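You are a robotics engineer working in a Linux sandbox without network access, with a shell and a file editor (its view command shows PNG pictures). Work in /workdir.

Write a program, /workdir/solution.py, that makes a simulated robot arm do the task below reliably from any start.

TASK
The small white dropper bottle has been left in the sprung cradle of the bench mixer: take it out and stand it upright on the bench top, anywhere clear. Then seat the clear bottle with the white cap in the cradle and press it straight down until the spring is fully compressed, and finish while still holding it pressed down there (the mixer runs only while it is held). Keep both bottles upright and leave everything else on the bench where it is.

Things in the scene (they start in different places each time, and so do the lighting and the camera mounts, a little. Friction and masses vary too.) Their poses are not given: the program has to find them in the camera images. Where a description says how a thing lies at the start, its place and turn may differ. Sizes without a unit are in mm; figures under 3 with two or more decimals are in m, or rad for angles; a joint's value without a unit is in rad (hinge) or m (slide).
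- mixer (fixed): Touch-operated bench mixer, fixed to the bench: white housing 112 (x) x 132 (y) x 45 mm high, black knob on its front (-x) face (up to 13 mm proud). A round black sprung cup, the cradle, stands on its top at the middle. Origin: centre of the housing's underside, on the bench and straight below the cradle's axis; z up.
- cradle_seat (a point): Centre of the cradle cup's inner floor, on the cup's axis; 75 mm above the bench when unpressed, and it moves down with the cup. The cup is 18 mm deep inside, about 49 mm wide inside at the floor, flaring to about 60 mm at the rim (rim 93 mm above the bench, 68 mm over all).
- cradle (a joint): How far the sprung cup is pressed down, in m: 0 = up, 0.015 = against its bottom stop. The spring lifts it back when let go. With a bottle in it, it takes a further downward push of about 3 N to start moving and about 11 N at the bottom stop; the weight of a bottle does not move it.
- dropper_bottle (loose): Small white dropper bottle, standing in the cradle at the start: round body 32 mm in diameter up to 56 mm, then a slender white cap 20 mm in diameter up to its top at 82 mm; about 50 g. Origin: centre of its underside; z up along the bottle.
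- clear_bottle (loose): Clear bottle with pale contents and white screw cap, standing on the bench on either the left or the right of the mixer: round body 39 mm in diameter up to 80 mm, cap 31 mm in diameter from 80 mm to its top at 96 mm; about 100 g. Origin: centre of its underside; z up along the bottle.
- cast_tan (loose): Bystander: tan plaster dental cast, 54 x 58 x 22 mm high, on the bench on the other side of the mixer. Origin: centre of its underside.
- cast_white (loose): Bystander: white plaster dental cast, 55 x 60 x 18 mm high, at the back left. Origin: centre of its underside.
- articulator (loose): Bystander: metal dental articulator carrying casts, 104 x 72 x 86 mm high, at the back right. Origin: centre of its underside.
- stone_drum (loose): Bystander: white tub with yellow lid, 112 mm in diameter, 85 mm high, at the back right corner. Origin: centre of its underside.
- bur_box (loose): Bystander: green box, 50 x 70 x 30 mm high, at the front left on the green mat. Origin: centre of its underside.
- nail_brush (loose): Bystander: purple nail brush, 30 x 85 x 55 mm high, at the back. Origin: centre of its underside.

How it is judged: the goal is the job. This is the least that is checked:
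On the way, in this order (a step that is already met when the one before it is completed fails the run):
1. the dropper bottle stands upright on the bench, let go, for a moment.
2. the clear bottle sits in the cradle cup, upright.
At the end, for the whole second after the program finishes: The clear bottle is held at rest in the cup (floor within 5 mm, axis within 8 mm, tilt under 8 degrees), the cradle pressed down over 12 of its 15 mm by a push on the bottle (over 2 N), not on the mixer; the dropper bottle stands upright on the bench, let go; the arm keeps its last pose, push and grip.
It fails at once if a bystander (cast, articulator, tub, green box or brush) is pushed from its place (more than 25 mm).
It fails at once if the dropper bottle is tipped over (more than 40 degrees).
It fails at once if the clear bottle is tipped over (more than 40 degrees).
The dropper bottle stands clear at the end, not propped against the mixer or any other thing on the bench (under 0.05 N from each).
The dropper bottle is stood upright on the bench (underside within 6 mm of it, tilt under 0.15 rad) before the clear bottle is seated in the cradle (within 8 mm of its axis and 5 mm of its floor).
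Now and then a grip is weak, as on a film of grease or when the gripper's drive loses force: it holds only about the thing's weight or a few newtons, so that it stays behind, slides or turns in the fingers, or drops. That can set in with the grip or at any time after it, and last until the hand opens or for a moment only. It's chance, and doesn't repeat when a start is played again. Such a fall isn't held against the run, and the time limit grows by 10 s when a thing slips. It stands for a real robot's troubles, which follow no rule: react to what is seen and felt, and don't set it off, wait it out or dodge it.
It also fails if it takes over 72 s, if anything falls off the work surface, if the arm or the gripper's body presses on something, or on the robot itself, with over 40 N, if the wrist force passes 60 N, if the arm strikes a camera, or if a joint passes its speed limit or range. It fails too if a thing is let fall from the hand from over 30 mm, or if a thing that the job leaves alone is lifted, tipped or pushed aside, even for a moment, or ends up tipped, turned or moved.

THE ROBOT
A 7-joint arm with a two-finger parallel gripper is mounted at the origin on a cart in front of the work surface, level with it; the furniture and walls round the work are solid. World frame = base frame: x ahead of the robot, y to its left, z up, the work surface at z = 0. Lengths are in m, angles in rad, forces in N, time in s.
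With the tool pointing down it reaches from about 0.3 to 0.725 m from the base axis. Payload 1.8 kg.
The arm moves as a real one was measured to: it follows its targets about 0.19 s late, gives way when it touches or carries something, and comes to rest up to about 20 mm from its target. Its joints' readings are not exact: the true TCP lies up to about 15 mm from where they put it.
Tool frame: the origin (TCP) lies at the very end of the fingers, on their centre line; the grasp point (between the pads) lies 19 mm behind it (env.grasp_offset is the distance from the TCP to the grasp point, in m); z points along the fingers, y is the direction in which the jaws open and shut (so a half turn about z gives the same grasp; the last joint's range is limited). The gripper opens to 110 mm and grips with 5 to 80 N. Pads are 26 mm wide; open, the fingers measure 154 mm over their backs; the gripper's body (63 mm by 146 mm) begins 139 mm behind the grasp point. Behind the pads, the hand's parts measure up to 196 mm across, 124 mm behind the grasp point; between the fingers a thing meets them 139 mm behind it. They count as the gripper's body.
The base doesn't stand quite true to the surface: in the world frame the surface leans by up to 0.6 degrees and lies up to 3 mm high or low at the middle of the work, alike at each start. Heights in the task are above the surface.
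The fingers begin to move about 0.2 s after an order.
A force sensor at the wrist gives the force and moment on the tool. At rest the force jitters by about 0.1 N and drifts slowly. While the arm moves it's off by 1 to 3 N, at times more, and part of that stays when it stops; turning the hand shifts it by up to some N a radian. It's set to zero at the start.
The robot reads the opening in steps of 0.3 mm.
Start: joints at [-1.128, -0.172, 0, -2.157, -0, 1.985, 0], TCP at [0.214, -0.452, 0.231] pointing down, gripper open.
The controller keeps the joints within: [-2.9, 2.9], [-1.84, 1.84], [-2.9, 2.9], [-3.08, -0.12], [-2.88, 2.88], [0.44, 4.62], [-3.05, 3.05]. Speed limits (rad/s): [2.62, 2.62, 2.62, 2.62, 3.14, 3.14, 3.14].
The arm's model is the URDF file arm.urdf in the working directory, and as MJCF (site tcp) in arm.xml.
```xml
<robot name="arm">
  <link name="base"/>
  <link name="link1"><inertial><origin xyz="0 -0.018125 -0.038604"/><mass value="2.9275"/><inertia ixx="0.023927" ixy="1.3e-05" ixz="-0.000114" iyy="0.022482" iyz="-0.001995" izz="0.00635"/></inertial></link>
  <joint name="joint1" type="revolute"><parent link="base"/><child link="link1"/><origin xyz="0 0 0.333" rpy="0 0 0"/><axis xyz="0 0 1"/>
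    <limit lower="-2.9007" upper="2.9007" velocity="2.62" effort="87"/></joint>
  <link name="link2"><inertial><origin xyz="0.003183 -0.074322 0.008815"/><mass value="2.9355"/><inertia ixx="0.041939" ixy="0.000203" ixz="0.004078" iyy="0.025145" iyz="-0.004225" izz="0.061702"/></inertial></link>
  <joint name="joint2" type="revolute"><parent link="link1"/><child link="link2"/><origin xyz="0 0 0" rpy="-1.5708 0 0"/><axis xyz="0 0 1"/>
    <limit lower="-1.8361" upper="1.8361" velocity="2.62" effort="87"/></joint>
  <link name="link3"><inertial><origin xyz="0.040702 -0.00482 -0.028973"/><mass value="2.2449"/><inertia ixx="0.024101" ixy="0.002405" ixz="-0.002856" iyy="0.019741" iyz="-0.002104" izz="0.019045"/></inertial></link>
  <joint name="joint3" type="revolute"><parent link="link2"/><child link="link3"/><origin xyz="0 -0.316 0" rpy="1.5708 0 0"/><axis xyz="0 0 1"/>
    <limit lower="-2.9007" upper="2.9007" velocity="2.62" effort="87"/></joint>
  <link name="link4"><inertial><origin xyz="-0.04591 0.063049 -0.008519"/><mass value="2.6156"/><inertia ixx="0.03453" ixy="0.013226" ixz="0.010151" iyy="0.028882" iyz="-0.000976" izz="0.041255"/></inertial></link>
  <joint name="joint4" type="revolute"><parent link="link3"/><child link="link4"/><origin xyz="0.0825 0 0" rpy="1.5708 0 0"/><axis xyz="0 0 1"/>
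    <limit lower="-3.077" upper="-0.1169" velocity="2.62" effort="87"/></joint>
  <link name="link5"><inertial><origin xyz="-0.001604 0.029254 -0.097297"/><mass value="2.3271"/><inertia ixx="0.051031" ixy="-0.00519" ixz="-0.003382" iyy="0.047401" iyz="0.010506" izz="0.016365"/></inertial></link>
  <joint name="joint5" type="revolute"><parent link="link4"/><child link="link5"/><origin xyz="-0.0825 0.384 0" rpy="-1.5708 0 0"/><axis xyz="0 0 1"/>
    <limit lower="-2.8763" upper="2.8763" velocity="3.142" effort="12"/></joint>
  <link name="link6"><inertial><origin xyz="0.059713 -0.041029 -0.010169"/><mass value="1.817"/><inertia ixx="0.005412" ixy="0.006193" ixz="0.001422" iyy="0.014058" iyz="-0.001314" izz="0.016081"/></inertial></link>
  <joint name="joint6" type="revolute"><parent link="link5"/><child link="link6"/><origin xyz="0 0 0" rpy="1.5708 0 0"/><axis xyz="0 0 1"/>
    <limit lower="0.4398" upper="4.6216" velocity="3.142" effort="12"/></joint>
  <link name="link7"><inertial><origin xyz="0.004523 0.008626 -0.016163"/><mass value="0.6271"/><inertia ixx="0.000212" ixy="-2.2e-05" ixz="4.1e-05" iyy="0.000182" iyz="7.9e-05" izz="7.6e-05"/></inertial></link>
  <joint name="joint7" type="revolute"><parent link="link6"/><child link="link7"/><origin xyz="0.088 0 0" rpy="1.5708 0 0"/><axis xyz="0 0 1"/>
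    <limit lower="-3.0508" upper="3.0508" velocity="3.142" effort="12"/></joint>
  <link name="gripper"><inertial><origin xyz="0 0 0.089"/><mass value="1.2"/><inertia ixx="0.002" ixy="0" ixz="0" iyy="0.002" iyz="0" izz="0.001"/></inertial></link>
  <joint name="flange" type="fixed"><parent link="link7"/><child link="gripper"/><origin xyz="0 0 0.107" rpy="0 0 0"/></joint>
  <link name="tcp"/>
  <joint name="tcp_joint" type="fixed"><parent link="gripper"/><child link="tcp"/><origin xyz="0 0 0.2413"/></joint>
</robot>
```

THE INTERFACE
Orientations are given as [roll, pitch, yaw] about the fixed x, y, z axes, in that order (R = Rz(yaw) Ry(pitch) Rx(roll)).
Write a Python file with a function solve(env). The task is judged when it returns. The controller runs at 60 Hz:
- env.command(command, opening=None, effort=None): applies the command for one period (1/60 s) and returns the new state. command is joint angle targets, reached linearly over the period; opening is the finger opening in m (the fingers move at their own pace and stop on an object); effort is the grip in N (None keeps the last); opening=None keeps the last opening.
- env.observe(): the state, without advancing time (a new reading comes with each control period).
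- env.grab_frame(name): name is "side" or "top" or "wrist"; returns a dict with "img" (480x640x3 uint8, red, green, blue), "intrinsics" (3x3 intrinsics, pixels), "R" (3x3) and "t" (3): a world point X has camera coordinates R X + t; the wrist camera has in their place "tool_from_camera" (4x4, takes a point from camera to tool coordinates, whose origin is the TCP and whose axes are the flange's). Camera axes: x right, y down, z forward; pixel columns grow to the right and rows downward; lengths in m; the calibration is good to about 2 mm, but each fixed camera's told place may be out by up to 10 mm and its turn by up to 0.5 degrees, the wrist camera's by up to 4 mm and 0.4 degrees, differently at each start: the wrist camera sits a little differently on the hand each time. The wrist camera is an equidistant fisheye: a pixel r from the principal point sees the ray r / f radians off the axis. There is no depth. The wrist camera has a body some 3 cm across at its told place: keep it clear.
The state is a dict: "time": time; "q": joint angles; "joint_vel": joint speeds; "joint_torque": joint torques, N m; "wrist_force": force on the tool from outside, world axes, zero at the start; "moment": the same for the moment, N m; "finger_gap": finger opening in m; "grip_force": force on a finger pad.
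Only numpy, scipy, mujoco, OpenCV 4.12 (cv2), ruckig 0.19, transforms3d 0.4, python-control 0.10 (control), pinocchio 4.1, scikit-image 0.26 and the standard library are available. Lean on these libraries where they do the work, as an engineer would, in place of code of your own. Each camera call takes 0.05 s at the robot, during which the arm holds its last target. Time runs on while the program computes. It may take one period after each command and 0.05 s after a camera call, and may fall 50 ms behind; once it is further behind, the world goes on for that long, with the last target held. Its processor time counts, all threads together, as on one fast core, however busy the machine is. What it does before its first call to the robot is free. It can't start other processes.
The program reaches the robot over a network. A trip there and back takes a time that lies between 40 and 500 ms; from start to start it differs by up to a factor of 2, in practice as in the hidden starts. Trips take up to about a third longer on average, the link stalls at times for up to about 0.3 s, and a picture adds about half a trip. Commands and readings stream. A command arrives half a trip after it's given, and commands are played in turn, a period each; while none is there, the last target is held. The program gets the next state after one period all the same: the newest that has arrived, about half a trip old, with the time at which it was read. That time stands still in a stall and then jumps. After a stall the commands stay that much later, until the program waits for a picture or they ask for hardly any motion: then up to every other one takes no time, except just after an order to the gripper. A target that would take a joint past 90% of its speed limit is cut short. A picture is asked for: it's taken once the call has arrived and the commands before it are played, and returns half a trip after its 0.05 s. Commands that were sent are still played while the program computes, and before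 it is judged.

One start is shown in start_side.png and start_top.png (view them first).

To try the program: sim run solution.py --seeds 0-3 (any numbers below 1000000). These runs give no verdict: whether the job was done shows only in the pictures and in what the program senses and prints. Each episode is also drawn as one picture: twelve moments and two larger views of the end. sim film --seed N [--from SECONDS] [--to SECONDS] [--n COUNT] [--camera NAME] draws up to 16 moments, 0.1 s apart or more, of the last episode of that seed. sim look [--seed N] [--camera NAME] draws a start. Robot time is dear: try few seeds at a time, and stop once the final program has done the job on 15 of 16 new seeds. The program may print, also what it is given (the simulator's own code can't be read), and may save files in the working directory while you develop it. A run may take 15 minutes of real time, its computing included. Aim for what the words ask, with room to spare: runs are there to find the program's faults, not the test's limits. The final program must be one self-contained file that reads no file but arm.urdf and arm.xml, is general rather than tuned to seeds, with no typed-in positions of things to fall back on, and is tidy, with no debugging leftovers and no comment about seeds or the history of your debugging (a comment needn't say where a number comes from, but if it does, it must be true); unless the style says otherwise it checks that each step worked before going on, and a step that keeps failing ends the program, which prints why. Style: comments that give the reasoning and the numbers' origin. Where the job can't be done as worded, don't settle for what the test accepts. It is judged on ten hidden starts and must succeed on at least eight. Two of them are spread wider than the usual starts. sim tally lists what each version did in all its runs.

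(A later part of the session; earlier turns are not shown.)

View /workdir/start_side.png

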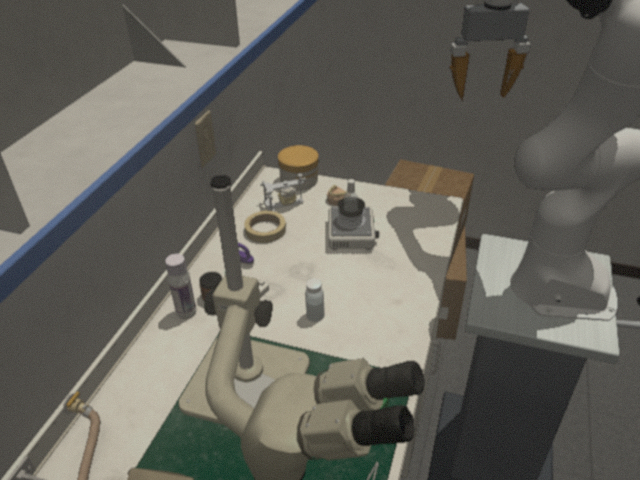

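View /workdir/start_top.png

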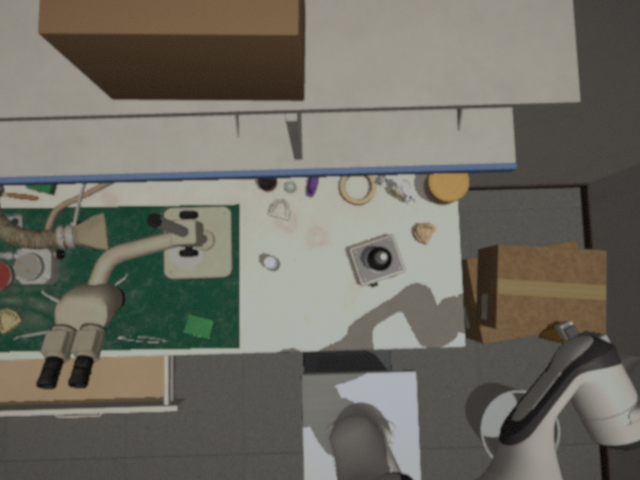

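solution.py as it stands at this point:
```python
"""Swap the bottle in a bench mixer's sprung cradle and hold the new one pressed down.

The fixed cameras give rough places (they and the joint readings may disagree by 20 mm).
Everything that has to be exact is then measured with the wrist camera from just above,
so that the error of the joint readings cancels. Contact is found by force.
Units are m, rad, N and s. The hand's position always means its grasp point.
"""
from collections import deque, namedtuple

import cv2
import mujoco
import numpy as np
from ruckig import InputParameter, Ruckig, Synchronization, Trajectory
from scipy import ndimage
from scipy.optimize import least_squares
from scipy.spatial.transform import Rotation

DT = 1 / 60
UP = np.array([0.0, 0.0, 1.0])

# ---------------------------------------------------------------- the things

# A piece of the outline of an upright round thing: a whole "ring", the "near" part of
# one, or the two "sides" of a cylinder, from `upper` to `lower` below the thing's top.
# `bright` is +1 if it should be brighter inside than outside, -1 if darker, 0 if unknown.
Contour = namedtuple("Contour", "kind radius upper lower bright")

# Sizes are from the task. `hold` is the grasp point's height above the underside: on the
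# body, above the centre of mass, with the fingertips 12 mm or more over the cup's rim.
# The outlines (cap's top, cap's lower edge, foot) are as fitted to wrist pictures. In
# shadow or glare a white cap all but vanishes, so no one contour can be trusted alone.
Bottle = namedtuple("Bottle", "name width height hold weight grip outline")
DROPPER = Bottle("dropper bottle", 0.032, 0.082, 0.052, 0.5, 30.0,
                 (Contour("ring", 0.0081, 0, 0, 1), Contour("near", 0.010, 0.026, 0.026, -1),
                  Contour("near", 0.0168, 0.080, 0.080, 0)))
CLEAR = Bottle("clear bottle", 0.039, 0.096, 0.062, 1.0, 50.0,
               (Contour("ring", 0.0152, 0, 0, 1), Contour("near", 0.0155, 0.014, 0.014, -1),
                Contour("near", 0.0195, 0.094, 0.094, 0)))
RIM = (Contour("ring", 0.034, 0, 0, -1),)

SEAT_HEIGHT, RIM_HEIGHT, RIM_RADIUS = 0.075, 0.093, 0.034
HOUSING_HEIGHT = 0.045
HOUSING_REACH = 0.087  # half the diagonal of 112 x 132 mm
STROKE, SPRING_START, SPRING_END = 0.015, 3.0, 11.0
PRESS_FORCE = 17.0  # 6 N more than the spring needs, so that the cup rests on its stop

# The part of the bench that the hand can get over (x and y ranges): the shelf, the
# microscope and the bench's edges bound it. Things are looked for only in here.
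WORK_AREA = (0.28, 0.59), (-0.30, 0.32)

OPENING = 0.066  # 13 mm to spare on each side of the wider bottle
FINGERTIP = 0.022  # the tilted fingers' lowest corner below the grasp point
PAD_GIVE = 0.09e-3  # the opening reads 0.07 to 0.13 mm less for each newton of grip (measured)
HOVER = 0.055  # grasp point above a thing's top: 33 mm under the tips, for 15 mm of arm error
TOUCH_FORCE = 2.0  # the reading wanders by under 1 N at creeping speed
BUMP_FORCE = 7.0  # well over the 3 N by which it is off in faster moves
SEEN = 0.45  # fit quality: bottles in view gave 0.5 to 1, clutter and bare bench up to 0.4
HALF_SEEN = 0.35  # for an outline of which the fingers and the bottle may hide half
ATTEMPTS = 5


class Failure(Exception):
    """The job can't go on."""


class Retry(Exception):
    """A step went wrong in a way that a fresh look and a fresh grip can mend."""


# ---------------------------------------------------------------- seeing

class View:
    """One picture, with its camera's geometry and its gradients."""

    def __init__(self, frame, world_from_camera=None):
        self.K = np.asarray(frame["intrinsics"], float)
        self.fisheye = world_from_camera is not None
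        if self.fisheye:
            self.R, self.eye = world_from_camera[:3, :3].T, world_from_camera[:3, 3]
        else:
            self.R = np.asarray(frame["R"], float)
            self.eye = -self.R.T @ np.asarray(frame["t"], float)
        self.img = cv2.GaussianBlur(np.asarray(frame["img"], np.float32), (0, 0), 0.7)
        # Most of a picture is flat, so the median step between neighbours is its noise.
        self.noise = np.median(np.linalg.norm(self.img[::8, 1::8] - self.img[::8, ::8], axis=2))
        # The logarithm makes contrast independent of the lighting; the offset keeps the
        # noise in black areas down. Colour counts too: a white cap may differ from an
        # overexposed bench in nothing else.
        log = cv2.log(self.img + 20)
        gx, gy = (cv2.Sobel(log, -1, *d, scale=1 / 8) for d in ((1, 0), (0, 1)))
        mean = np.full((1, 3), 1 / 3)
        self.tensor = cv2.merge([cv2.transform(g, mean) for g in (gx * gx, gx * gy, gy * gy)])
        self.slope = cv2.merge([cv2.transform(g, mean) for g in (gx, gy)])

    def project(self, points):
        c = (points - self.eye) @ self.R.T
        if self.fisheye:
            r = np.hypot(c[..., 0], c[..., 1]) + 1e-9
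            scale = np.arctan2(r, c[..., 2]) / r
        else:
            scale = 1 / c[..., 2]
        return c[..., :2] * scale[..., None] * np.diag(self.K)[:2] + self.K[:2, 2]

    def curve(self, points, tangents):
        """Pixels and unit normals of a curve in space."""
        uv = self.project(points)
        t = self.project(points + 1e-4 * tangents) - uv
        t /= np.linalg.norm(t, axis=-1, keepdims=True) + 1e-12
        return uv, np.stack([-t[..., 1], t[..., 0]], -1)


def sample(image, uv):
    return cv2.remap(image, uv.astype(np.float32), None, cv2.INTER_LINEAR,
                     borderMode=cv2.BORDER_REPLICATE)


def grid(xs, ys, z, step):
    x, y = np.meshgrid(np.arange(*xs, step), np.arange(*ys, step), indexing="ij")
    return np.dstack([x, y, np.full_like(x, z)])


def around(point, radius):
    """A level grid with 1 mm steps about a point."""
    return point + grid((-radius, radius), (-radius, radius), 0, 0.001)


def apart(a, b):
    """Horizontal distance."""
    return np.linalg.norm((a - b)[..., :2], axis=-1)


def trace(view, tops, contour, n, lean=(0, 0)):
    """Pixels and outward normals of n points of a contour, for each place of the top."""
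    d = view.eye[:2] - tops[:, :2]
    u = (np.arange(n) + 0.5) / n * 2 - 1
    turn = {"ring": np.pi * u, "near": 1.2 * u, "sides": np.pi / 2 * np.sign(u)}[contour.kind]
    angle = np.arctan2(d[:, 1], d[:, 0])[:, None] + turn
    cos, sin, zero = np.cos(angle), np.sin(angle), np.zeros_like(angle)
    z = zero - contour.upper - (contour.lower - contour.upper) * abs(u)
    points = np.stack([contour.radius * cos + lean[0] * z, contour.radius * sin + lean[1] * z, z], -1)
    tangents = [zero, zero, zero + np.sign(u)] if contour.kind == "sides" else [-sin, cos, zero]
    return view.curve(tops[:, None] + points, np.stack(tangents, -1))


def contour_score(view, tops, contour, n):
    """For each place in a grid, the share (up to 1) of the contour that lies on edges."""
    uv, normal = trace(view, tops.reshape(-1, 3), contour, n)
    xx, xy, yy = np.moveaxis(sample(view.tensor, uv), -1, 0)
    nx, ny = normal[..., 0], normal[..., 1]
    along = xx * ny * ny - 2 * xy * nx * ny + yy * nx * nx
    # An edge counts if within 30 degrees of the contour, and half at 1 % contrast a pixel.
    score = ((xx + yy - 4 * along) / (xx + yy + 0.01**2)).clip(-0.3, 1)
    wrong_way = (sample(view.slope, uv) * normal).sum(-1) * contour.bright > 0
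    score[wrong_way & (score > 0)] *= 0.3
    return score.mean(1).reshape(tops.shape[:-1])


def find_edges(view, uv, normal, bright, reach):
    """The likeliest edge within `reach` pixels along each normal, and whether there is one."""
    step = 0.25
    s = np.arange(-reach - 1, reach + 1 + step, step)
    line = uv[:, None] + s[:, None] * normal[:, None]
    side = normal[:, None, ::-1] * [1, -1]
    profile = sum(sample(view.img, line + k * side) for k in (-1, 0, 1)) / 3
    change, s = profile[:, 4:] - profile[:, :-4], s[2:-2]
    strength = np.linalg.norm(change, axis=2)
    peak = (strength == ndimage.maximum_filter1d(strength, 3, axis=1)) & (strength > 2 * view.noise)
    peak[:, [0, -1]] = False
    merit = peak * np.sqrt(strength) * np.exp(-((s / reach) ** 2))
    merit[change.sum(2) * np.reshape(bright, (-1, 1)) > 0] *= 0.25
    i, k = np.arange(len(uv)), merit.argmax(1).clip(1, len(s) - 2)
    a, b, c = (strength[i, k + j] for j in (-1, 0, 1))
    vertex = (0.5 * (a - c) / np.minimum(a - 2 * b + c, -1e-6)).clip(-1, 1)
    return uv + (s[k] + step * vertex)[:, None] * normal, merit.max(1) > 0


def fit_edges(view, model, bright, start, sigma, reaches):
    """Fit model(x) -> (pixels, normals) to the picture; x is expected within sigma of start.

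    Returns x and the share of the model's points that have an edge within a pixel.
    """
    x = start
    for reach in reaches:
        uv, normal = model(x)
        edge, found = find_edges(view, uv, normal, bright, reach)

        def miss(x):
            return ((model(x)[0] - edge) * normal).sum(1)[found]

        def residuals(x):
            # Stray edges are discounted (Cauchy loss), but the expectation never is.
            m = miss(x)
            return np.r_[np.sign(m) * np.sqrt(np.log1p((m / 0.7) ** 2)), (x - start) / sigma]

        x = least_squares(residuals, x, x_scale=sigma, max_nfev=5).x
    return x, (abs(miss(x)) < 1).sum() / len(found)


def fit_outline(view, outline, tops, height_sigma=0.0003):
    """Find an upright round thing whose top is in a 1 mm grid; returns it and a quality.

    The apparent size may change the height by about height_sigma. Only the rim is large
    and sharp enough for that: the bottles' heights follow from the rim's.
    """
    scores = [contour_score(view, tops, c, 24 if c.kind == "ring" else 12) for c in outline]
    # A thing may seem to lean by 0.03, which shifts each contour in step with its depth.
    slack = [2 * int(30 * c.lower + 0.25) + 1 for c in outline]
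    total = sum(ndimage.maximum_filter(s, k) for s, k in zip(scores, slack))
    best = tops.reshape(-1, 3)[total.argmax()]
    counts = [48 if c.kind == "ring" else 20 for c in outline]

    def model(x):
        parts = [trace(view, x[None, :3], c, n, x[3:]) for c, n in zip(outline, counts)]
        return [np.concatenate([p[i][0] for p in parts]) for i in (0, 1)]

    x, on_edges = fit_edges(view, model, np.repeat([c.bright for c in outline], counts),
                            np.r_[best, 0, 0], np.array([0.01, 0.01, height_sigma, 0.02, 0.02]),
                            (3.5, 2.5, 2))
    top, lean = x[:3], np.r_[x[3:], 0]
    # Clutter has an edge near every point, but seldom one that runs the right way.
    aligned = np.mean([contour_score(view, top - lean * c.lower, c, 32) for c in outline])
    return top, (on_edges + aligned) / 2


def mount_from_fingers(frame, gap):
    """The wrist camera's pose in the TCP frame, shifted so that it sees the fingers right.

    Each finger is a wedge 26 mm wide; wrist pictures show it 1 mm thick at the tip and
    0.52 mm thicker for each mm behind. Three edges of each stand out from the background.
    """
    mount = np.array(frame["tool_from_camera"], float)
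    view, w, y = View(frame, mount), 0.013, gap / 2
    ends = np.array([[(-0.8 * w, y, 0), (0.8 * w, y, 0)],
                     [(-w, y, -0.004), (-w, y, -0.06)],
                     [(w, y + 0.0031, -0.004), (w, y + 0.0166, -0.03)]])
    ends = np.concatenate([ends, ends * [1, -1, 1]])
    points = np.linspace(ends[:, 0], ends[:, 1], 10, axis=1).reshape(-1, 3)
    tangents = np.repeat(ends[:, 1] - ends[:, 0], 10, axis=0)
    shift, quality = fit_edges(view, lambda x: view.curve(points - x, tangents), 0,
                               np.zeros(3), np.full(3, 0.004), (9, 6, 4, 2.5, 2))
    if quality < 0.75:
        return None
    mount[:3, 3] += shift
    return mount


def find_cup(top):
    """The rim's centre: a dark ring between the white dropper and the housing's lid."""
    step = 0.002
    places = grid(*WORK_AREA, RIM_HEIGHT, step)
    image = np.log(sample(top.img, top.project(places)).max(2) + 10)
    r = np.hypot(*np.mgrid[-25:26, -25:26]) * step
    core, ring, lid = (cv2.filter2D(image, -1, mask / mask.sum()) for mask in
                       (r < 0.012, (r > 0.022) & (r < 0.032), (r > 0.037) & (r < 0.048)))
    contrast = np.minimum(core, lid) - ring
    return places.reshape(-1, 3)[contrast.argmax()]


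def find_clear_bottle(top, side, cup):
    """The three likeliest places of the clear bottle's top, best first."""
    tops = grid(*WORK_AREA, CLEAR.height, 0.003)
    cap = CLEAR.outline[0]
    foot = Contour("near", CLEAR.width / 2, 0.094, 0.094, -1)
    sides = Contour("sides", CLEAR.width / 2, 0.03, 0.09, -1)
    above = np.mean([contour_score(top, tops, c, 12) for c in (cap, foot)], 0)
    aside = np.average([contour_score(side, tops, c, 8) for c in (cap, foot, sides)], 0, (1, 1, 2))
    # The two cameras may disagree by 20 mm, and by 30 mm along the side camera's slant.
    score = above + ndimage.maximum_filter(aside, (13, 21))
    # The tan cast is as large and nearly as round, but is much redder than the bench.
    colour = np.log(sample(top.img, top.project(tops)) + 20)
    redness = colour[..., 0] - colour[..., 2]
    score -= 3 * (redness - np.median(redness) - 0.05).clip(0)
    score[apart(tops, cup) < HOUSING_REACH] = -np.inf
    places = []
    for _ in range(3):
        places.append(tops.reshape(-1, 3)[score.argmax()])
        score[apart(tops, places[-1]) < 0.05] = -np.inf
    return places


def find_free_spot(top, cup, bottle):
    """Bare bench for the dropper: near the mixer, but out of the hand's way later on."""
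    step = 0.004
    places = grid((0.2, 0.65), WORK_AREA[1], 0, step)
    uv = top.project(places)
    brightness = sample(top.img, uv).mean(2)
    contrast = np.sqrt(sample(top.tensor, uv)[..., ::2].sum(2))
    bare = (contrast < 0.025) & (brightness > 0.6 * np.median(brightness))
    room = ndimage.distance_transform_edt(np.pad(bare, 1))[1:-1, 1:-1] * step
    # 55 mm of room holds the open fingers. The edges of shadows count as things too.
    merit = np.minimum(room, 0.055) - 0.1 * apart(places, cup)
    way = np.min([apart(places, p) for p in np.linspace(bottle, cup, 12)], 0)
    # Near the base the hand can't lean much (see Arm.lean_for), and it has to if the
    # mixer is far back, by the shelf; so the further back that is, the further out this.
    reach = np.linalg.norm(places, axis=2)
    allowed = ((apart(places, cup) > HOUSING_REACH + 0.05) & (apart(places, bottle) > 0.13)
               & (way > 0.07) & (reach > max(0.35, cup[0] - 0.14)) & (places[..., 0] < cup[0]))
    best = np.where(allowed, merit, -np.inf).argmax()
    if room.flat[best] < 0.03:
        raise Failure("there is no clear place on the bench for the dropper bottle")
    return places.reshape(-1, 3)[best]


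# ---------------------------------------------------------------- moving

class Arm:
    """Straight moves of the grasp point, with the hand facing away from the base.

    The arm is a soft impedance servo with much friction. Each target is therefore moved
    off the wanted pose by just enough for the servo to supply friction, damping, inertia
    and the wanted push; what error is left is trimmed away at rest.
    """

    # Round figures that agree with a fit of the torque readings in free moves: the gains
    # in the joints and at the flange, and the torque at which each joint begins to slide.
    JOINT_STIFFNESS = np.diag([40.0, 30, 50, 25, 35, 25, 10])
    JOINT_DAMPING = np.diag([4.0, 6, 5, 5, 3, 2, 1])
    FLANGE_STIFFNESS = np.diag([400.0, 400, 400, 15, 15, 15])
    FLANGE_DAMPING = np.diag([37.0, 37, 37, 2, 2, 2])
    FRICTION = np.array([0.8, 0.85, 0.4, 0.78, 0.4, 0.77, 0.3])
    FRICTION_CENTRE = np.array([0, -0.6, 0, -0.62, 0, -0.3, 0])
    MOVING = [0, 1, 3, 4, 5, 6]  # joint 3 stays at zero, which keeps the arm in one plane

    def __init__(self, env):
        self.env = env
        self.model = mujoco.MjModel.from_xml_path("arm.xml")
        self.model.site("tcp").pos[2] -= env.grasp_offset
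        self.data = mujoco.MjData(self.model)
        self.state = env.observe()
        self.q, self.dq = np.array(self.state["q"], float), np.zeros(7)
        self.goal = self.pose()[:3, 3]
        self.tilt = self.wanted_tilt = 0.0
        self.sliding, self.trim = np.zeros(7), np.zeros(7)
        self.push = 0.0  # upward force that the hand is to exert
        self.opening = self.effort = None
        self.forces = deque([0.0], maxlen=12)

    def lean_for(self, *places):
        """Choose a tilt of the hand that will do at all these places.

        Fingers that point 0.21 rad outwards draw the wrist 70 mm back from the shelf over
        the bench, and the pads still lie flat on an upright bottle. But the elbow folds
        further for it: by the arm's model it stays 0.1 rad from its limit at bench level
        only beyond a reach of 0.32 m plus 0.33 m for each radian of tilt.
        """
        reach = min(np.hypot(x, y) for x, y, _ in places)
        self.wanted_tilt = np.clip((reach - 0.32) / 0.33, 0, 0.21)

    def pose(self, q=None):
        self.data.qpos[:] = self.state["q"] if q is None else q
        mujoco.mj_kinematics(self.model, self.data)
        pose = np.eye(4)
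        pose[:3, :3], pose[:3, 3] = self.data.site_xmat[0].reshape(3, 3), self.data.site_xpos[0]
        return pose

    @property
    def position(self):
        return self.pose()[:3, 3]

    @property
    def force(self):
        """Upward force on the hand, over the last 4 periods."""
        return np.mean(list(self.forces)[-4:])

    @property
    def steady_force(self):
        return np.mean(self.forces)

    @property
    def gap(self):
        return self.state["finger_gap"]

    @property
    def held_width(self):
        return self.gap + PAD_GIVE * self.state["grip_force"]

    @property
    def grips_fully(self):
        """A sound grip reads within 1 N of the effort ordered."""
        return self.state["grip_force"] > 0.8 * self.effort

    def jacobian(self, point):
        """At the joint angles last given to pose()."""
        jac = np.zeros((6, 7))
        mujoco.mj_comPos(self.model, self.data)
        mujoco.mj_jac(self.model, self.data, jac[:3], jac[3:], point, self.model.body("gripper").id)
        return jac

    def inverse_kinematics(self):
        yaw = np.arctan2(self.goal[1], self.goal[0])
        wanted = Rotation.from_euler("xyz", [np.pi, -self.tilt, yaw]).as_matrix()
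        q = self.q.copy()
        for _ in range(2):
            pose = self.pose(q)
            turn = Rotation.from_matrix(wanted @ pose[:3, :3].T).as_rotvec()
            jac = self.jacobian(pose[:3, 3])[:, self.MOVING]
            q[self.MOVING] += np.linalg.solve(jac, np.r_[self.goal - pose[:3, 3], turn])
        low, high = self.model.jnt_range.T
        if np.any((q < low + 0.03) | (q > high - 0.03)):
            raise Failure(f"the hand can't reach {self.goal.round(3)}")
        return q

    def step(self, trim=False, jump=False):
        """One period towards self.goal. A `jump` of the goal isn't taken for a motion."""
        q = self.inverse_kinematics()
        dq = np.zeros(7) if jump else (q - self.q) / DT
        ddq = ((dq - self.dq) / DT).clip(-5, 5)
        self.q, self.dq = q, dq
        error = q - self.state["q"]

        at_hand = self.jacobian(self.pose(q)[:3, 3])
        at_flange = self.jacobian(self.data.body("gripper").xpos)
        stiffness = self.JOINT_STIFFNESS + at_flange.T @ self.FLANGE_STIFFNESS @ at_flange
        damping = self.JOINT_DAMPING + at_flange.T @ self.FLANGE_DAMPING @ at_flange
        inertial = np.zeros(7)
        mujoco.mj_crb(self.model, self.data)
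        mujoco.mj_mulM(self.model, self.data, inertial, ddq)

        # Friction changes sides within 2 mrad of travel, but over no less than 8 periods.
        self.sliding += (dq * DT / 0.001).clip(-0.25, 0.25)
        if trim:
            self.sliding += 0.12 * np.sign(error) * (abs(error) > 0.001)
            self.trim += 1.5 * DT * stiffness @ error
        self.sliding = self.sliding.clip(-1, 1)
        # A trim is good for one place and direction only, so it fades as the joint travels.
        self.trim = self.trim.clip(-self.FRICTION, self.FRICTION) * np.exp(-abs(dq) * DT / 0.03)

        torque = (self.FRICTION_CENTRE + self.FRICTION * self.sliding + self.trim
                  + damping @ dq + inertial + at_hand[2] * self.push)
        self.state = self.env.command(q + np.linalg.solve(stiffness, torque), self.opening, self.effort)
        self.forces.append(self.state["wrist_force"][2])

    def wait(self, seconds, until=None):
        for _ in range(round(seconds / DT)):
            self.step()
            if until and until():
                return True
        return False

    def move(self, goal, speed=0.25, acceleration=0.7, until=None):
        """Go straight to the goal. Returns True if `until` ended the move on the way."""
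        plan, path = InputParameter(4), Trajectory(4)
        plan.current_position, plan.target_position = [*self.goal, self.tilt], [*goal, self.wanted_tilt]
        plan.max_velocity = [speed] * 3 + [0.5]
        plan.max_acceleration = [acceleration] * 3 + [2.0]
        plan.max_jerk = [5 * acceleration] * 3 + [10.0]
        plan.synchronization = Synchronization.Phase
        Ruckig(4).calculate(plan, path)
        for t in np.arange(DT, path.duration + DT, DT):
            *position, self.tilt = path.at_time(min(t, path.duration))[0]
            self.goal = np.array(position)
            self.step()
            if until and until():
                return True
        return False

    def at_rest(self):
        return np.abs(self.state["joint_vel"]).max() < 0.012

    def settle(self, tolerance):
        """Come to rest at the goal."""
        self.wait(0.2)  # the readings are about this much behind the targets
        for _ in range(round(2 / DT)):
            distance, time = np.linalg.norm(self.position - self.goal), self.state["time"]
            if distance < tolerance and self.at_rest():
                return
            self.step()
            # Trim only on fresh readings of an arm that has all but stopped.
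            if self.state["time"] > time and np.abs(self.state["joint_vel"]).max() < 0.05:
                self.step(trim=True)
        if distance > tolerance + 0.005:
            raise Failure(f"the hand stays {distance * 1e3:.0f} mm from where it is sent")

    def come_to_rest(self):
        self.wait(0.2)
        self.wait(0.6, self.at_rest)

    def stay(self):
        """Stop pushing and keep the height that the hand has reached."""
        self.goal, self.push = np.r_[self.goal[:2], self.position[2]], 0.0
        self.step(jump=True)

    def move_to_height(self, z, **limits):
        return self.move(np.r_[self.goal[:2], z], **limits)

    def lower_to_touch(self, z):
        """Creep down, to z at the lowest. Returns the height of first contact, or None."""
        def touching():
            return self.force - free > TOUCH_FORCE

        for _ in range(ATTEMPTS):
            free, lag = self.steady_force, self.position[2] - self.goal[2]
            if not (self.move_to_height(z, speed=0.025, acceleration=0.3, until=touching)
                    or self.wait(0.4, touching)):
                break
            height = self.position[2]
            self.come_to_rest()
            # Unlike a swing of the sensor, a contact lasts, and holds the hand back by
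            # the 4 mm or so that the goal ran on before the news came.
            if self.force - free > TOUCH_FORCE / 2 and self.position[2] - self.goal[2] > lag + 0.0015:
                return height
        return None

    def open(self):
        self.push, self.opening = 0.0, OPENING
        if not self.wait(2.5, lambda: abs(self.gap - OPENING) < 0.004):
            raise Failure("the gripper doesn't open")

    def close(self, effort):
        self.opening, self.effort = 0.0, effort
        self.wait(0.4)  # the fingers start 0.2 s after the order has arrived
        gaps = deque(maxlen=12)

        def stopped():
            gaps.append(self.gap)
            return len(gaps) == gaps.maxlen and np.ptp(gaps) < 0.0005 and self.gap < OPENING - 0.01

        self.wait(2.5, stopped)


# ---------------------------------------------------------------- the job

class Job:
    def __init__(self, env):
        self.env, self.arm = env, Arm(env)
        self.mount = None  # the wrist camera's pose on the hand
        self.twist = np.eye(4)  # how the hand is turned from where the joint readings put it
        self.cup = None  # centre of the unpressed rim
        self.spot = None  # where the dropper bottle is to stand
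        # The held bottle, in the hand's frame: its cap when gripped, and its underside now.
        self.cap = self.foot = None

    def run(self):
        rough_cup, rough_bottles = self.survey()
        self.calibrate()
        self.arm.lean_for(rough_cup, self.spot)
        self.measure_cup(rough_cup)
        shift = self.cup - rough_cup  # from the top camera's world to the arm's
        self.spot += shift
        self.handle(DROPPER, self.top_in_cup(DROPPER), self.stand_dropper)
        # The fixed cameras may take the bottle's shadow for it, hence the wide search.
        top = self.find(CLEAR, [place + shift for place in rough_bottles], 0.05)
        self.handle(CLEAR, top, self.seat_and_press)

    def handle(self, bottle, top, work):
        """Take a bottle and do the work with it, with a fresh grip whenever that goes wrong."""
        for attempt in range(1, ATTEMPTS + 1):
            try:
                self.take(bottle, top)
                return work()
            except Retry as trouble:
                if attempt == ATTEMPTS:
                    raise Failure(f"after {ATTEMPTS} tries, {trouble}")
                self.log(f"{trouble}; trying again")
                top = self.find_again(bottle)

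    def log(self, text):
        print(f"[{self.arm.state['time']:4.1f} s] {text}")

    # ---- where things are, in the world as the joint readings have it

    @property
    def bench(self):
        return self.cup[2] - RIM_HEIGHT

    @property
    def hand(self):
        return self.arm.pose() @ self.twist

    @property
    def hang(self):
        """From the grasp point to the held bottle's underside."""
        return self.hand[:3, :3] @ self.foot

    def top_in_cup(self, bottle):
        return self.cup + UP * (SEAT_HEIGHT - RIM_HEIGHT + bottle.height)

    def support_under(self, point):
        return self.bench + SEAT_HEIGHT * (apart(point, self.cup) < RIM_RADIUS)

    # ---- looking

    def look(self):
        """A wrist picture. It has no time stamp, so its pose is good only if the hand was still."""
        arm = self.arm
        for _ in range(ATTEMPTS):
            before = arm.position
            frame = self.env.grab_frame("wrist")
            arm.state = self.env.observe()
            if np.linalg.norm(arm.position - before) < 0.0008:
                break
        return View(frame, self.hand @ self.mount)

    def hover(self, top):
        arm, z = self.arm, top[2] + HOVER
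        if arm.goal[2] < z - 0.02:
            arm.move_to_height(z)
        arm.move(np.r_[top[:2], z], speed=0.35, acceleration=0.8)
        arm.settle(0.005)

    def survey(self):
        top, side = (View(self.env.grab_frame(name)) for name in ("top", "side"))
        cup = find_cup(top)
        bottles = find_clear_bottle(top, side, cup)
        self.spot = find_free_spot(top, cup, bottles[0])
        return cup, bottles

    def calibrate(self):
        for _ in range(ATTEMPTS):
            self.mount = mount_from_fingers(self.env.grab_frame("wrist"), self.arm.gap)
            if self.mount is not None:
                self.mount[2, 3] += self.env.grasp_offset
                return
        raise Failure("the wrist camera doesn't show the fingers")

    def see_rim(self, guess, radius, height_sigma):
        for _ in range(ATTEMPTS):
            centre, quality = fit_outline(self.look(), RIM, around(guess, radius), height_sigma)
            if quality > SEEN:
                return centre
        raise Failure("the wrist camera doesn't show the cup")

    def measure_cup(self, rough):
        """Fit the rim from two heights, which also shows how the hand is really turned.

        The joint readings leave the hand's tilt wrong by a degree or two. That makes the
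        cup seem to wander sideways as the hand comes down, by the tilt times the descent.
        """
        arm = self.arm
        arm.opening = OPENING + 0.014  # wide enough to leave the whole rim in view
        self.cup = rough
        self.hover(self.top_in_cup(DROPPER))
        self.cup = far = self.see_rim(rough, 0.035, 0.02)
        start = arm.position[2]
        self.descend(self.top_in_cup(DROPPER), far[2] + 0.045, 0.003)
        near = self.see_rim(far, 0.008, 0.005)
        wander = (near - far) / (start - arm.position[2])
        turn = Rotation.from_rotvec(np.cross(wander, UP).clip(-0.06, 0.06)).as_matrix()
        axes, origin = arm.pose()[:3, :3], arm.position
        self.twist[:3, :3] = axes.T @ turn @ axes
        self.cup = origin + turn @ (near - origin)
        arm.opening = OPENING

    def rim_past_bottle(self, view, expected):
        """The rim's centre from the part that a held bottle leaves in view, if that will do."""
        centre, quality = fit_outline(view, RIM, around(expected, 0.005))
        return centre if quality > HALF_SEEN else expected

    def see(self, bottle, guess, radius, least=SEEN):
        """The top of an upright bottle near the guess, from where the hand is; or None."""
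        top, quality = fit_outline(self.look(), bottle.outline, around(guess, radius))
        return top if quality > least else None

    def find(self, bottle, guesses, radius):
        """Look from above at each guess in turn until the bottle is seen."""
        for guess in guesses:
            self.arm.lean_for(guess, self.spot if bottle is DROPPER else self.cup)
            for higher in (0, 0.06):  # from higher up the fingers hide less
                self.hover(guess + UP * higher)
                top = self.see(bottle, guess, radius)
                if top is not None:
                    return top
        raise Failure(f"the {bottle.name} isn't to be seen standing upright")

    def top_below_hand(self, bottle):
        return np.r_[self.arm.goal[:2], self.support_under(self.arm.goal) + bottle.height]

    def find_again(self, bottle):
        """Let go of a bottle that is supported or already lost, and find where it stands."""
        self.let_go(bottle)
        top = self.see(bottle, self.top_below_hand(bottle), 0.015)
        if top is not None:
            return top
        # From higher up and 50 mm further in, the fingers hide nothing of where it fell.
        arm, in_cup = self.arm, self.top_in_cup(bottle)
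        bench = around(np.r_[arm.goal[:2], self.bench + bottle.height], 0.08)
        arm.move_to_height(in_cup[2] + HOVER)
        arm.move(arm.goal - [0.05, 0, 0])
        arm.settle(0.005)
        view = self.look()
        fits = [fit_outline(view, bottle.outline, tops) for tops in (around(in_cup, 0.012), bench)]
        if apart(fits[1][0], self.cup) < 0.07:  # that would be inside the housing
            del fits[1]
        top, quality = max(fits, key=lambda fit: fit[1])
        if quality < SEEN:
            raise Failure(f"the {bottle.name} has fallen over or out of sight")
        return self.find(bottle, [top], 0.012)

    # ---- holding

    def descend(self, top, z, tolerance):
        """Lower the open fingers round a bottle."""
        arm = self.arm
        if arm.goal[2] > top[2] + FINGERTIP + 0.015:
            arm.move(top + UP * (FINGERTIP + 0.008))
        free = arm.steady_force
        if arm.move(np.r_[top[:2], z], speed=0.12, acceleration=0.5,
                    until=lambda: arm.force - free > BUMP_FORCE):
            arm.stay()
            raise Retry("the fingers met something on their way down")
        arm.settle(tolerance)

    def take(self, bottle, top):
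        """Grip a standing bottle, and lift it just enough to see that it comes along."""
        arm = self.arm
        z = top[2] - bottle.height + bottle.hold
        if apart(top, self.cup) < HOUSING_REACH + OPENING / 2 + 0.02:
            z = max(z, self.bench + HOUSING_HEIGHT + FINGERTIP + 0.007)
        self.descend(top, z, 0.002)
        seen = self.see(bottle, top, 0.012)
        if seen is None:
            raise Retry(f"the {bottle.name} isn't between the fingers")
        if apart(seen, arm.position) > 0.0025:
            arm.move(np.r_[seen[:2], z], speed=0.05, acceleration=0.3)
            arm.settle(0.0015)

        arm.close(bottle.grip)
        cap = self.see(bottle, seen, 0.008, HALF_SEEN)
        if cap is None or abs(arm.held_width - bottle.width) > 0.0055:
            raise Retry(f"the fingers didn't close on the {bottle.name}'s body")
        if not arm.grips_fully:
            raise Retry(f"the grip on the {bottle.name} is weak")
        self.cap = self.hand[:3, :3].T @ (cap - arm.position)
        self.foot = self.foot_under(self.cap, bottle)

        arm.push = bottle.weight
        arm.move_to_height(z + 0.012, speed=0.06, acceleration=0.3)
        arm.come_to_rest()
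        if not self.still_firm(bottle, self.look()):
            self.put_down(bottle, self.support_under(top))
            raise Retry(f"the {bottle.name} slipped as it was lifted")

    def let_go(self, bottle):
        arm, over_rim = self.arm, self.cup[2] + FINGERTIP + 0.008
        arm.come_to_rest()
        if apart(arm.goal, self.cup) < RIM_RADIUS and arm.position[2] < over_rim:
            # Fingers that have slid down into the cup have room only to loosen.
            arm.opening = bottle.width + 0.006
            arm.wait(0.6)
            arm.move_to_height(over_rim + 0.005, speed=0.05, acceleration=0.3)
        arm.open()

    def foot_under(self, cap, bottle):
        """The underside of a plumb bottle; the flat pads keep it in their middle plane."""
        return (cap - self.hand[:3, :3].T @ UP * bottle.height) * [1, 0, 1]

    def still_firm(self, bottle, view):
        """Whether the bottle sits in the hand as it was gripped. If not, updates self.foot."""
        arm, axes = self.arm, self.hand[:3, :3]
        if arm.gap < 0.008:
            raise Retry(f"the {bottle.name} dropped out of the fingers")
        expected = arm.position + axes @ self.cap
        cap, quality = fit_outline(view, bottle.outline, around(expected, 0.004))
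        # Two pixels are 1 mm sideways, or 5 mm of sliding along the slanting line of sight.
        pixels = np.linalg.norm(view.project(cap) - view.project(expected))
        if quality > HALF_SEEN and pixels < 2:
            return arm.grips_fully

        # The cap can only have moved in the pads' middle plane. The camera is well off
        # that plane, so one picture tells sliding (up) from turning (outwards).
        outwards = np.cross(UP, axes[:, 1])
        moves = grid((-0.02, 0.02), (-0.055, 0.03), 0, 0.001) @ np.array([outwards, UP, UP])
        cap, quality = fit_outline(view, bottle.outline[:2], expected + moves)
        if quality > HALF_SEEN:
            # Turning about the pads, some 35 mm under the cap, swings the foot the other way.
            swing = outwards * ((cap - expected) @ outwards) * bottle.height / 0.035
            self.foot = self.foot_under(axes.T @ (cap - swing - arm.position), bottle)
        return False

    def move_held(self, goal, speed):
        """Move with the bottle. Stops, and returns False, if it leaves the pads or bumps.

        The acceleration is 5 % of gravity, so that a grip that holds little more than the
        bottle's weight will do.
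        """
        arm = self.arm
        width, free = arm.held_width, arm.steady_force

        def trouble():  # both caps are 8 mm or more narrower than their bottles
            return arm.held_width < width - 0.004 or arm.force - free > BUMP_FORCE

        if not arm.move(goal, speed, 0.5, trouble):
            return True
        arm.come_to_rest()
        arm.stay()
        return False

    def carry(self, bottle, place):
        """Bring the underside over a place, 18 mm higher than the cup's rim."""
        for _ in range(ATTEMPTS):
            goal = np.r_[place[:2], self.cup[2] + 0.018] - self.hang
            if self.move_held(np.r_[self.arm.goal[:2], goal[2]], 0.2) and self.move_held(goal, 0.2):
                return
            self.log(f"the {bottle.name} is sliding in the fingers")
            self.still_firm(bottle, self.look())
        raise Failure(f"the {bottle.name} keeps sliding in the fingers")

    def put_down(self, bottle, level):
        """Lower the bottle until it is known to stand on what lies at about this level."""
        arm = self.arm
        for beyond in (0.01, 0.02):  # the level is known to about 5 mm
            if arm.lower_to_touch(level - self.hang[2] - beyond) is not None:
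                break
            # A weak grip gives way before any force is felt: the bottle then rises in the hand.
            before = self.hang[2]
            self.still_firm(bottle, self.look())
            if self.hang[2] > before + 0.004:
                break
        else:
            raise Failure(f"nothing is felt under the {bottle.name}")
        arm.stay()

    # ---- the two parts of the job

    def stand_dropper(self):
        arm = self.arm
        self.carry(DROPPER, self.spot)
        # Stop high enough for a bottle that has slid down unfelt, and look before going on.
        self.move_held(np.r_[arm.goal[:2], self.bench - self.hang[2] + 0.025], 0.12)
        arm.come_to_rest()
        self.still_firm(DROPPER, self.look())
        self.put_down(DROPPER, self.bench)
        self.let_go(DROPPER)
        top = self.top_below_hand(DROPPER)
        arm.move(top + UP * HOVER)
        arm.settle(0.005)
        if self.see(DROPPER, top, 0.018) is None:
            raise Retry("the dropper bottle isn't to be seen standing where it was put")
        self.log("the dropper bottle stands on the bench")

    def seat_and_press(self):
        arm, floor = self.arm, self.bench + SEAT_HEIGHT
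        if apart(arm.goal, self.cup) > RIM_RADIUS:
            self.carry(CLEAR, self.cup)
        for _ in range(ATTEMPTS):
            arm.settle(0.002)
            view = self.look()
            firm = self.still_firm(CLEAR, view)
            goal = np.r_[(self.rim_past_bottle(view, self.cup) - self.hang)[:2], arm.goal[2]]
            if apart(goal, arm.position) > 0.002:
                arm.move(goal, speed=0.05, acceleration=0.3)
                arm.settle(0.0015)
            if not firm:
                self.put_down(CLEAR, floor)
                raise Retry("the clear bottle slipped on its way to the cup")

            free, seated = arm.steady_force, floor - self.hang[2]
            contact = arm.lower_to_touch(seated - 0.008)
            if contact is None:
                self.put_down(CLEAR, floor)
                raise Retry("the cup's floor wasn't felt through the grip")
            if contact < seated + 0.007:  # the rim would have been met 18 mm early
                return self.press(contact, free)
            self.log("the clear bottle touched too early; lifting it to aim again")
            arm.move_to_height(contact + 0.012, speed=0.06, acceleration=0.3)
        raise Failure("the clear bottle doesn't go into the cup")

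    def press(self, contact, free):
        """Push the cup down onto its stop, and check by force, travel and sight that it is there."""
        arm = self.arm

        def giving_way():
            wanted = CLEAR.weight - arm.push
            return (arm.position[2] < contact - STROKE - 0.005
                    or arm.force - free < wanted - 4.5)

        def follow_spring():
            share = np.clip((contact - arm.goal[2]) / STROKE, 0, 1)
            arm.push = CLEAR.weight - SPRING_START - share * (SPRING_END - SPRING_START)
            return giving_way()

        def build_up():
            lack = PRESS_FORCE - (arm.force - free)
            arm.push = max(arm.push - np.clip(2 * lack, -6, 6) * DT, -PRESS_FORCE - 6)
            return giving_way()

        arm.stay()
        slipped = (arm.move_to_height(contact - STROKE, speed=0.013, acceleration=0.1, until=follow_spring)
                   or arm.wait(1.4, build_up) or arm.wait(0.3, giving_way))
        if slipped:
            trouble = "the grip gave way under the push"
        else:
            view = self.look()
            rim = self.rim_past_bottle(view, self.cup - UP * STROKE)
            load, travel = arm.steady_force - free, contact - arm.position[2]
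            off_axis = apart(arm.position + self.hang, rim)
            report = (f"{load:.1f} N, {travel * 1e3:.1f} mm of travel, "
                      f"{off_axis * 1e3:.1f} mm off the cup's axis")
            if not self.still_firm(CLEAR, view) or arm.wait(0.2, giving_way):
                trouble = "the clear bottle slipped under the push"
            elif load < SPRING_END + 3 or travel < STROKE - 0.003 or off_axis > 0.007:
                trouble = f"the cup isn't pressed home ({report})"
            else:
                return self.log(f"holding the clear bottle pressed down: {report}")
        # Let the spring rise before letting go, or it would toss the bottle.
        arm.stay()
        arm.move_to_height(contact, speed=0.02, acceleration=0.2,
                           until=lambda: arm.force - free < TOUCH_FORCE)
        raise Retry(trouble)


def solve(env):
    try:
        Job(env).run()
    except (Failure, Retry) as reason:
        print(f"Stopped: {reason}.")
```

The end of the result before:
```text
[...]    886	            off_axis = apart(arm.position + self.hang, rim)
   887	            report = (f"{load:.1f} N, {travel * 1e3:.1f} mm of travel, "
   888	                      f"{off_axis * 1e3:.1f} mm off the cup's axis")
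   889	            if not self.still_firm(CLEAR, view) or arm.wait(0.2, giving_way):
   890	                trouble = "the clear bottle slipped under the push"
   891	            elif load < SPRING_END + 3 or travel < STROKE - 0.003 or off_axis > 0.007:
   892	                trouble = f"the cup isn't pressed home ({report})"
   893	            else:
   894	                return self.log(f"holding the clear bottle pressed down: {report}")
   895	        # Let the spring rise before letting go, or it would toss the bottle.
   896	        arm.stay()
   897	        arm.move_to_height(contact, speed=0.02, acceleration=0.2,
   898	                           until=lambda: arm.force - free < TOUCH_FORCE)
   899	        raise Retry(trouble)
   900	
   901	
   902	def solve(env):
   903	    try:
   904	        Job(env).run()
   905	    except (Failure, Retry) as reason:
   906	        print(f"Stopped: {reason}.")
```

```bash
cd /workdir; python - <<'E'
s=open('solution.py').read()
def rep(a,b):
    global s
    assert s.count(a)==1,a
    s=s.replace(a,b)
rep('''# The outlines (cap's top, cap's lower edge, foot) are as fitted to wrist pictures. In
# shadow or glare a white cap all but vanishes, so no one contour can be trusted alone.
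''','''# The grips hold several times the weight or the push. The outlines (cap's top, cap's lower
# edge, foot) are the task's sizes adjusted to match wrist pictures. In shadow or glare a
# white cap all but vanishes, so no one contour can be trusted alone.
''')
rep("SEEN = 0.45  # fit quality: bottles in view gave 0.5 to 1, clutter and bare bench up to 0.4","SEEN = 0.45  # fit quality: bottles in view measure 0.5 to 1, clutter up to about 0.4")
rep('''    shift, quality = fit_edges(view, lambda x: view.curve(points - x, tangents), 0,
                               np.zeros(3), np.full(3, 0.004), (9, 6, 4, 2.5, 2))
    if quality < 0.75:
        return None
    mount[:3, 3] += shift
    return mount
''','''    # The told pose may be 5 mm out at the fingers, more than one fit is sure to pull in.
    starts = 0.004 * np.array([(0, 0, 0), (1, 0, 0), (-1, 0, 0), (0, 1, 0), (0, -1, 0)])
    fits = [fit_edges(view, lambda x: view.curve(points - x, tangents), 0,
                      start, np.full(3, 0.005), (8, 5, 3, 2)) for start in starts]
    shift, quality = max(fits, key=lambda fit: fit[1])
    if quality < 0.7:
        return None
    mount[:3, 3] += shift
    return mount
''')
rep('''    way = np.min([apart(places, p) for p in np.linspace(bottle, cup, 12)], 0)
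    # Near the base the hand can't lean much (see Arm.lean_for), and it has to if the
    # mixer is far back, by the shelf; so the further back that is, the further out this.
    reach = np.linalg.norm(places, axis=2)
    allowed = ((apart(places, cup) > HOUSING_REACH + 0.05) & (apart(places, bottle) > 0.13)
               & (way > 0.07) & (reach > max(0.35, cup[0] - 0.14)) & (places[..., 0] < cup[0]))
''','''    # Keep off the housing, the hand that takes the clear bottle, and that bottle's way.
    way = np.min([apart(places, p) for p in np.linspace(bottle, cup, 12)], 0)
    allowed = (apart(places, cup) > HOUSING_REACH + 0.05) & (apart(places, bottle) > 0.13) & (way > 0.07)
    # A mixer far back, by the shelf, calls for a tilted hand, which can't come down near
    # the base (see Arm.lean_for). Behind the mixer the shelf itself is in the way.
    allowed &= (np.linalg.norm(places, axis=2) > max(0.35, cup[0] - 0.14)) & (places[..., 0] < cup[0])
''')
rep('''    bare = (contrast''','''    # Stains on the bench mostly stay under 2.5 % a pixel; the floor and the mat are dark.
    bare = (contrast''')
rep('''    # Round figures that agree with a fit of the torque readings in free moves: the gains
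    # in the joints and at the flange, and the torque at which each joint begins to slide.
''','''    # Round figures near a fit of the torque readings in free moves: the gains in the joints
    # and at the flange, and the torque at which each joint begins to slide. Joint 5 hardly
    # moves in this job, so its figures are guesses.
''')
rep('''        """Bring the underside over a place, 18 mm higher than the cup's rim."""
''','''        """Bring the underside over a place, 25 mm higher than the cup's rim.

        That leaves room for most of what a bottle can slide before the fingers feel it.
        """
''')
rep("self.cup[2] + 0.018] - self.hang","self.cup[2] + 0.025] - self.hang")
rep('''        z = top[2] - bottle.height + bottle.hold
''','''        z = top[2] - bottle.height + bottle.hold
        # Close beside the mixer, the open fingers have to stay above its housing.
''')
rep('''        if cap is None or abs(''','''        # On the cap, or on nothing, the fingers would read 8 mm or more too little.
        if cap is None or abs(''')
rep('''        def giving_way():
''','''        def giving_way():
            # With a sound grip the hand stops with the cup, and the force lags by about 2 N.
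''')
rep('''        def follow_spring():
''','''        def follow_spring():
            # Ordering the spring's own force keeps the soft arm from being bent aside.
''')
rep('''    def let_go(self, bottle):
''','''    def let_go(self, bottle):
        """Open the fingers; the bottle must be supported, or lost already."""
''')
rep('''                return self.log(f"holding the clear bottle pressed down: {report}")
''','''                self.log(f"holding the clear bottle pressed down: {report}")
                return
''')
open('solution.py','w').write(s)
E
python - <<'E'
import sys;sys.path.insert(0,'/workdir')
import pickle,time,numpy as np
from solution import *
rng=np.random.default_rng(0);worst=0;none=0;t0=time.process_time();n=0
for s in list(range(16))+[20,21,22,23]:
    d=pickle.load(open(f'/workdir/data/s{s}.pkl','rb'));f=d['wrist'];m0=mount_from_fingers(f,.1104)
    T=View(d['top']);c=find_cup(T);sp=find_free_spot(T,c,find_clear_bottle(T,View(d['side']),c)[0]);print(s,((m0-f['tool_from_camera'])[:3,3]*1e3).round(1),'spot',sp[:2].round(3),'%.3f from cup'%apart(sp,c))
    for k in range(4):
        g=dict(f);M=m0.copy();e=rng.normal(size=3);M[:3,3]+=e/np.linalg.norm(e)*.0065;g['tool_from_camera']=M;m=mount_from_fingers(g,.1104);n+=1
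        if m is None: none+=1
        else: worst=max(worst,np.linalg.norm((m-m0)[:3,3]))
print('6.5 mm offsets: failed',none,'of',n,'worst %.2f mm'%(worst*1e3))
for k in range(20000):
    p,t=InputParameter(4),Trajectory(4);a=rng.uniform(0,.5,4);p.current_position=list(a);p.target_position=list(a+rng.normal(size=4)*rng.choice([0,1e-17,1e-12,1e-8,1e-4,.1],4))
    v,ac=rng.choice([.013,.025,.2]),rng.choice([.1,.3,.7]);p.max_velocity=[v]*3+[.5];p.max_acceleration=[ac]*3+[2.];p.max_jerk=[5*ac]*3+[10.];p.synchronization=Synchronization.Phase
    r=Ruckig(4).calculate(p,t);assert np.allclose(t.at_time(t.duration)[0],p.target_position,atol=1e-6)
print('planner ok')
E
sim run solution.py --seeds 100-103
```

```text
0 [ 2.4 -1.7  2.9] spot [ 0.36  -0.088] 0.137 from cup
1 [1.9 2.  1.8] spot [ 0.392 -0.056] 0.137 from cup
2 [ 2.9 -1.3  0.6] spot [0.372 0.004] 0.137 from cup
3 [-0.  -0.7  3.2] spot [ 0.404 -0.148] 0.137 from cup
4 [-0.5 -0.9 -1.5] spot [0.404 0.1  ] 0.137 from cup
5 [-2.9 -1.6 -0.4] spot [ 0.356 -0.008] 0.137 from cup
6 [ 0.5 -1.9  4.4] spot [ 0.392 -0.016] 0.137 from cup
7 [0.7 0.2 2.1] spot [0.38 0.08] 0.137 from cup
8 [1.  0.6 2.2] spot [ 0.372 -0.14 ] 0.137 from cup
9 [-0.1 -2.4  1.8] spot [ 0.404 -0.036] 0.137 from cup
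10 [ 2.4  1.9 -0.7] spot [ 0.372 -0.016] 0.137 from cup
11 [ 3.3 -2.1 -0.9] spot [0.452 0.04 ] 0.137 from cup
12 [-1.2 -0.1  3.9] spot [0.36  0.068] 0.137 from cup
13 [ 0.  -2.9  2.3] spot [ 0.372 -0.048] 0.137 from cup
14 [ 1.7 -1.5  1.6] spot [0.4   0.088] 0.137 from cup
15 [-0.   3.1  3.8] spot [0.364 0.092] 0.137 from cup
20 [ 0.3 -0.8  2.8] spot [0.296 0.188] 0.287 from cup
21 [-1.2 -1.1  2.1] spot [ 0.372 -0.192] 0.138 from cup
22 [ 1.4 -1.4 -0.2] spot [ 0.336 -0.1  ] 0.137 from cup
23 [ 1.2 -1.1  4.3] spot [0.376 0.016] 0.140 from cup
6.5 mm offsets: failed 0 of 80 worst 0.12 mm
planner ok
seed 100: ran (31.62 s, 0.38 s of it while the program computed)
  peaks (forces smoothed over 0.04 s; joint_speed as a share of its limit): {'wrist_N': 15.6, 'joint_speed': 0.37}
  printed:
    [15.2 s] the dropper bottle stands on the bench
    [30.2 s] holding the clear bottle pressed down: 16.8 N, 15.0 mm of travel, 1.0 mm off the cup's axis
seed 101: ran (31.59 s, 0.39 s of it while the program computed)
  peaks (forces smoothed over 0.04 s; joint_speed as a share of its limit): {'wrist_N': 16.24, 'joint_speed': 0.37}
  printed:
    [15.7 s] the dropper bottle stands on the bench
    [30.2 s] holding the clear bottle pressed down: 17.3 N, 15.1 mm of travel, 1.0 mm off the cup's axis
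seed 102: ran (32.36 s, 0.46 s of it while the program computed)
  peaks (forces smoothed over 0.04 s; joint_speed as a share of its limit): {'wrist_N': 15.9, 'joint_speed': 0.37}
  printed:
    [16.0 s] the dropper bottle stands on the bench
    [31.0 s] holding the clear bottle pressed down: 16.8 N, 15.1 mm of travel, 0.3 mm off the cup's axis
seed 103: ran (31.43 s, 0.44 s of it while the program computed)
  peaks (forces smoothed over 0.04 s; joint_speed as a share of its limit): {'wrist_N': 15.34, 'joint_speed': 0.38}
  printed:
    [15.5 s] the dropper bottle stands on the bench
    [30.1 s] holding the clear bottle pressed down: 17.0 N, 14.9 mm of travel, 1.5 mm off the cup's axis
seed 100 drawn, picture: /workdir/pics/film_41_100.png
seed 101 drawn, picture: /workdir/pics/film_41_101.png
seed 102 drawn, picture: /workdir/pics/film_41_102.png
seed 103 drawn, picture: /workdir/pics/film_41_103.png
4 run
```

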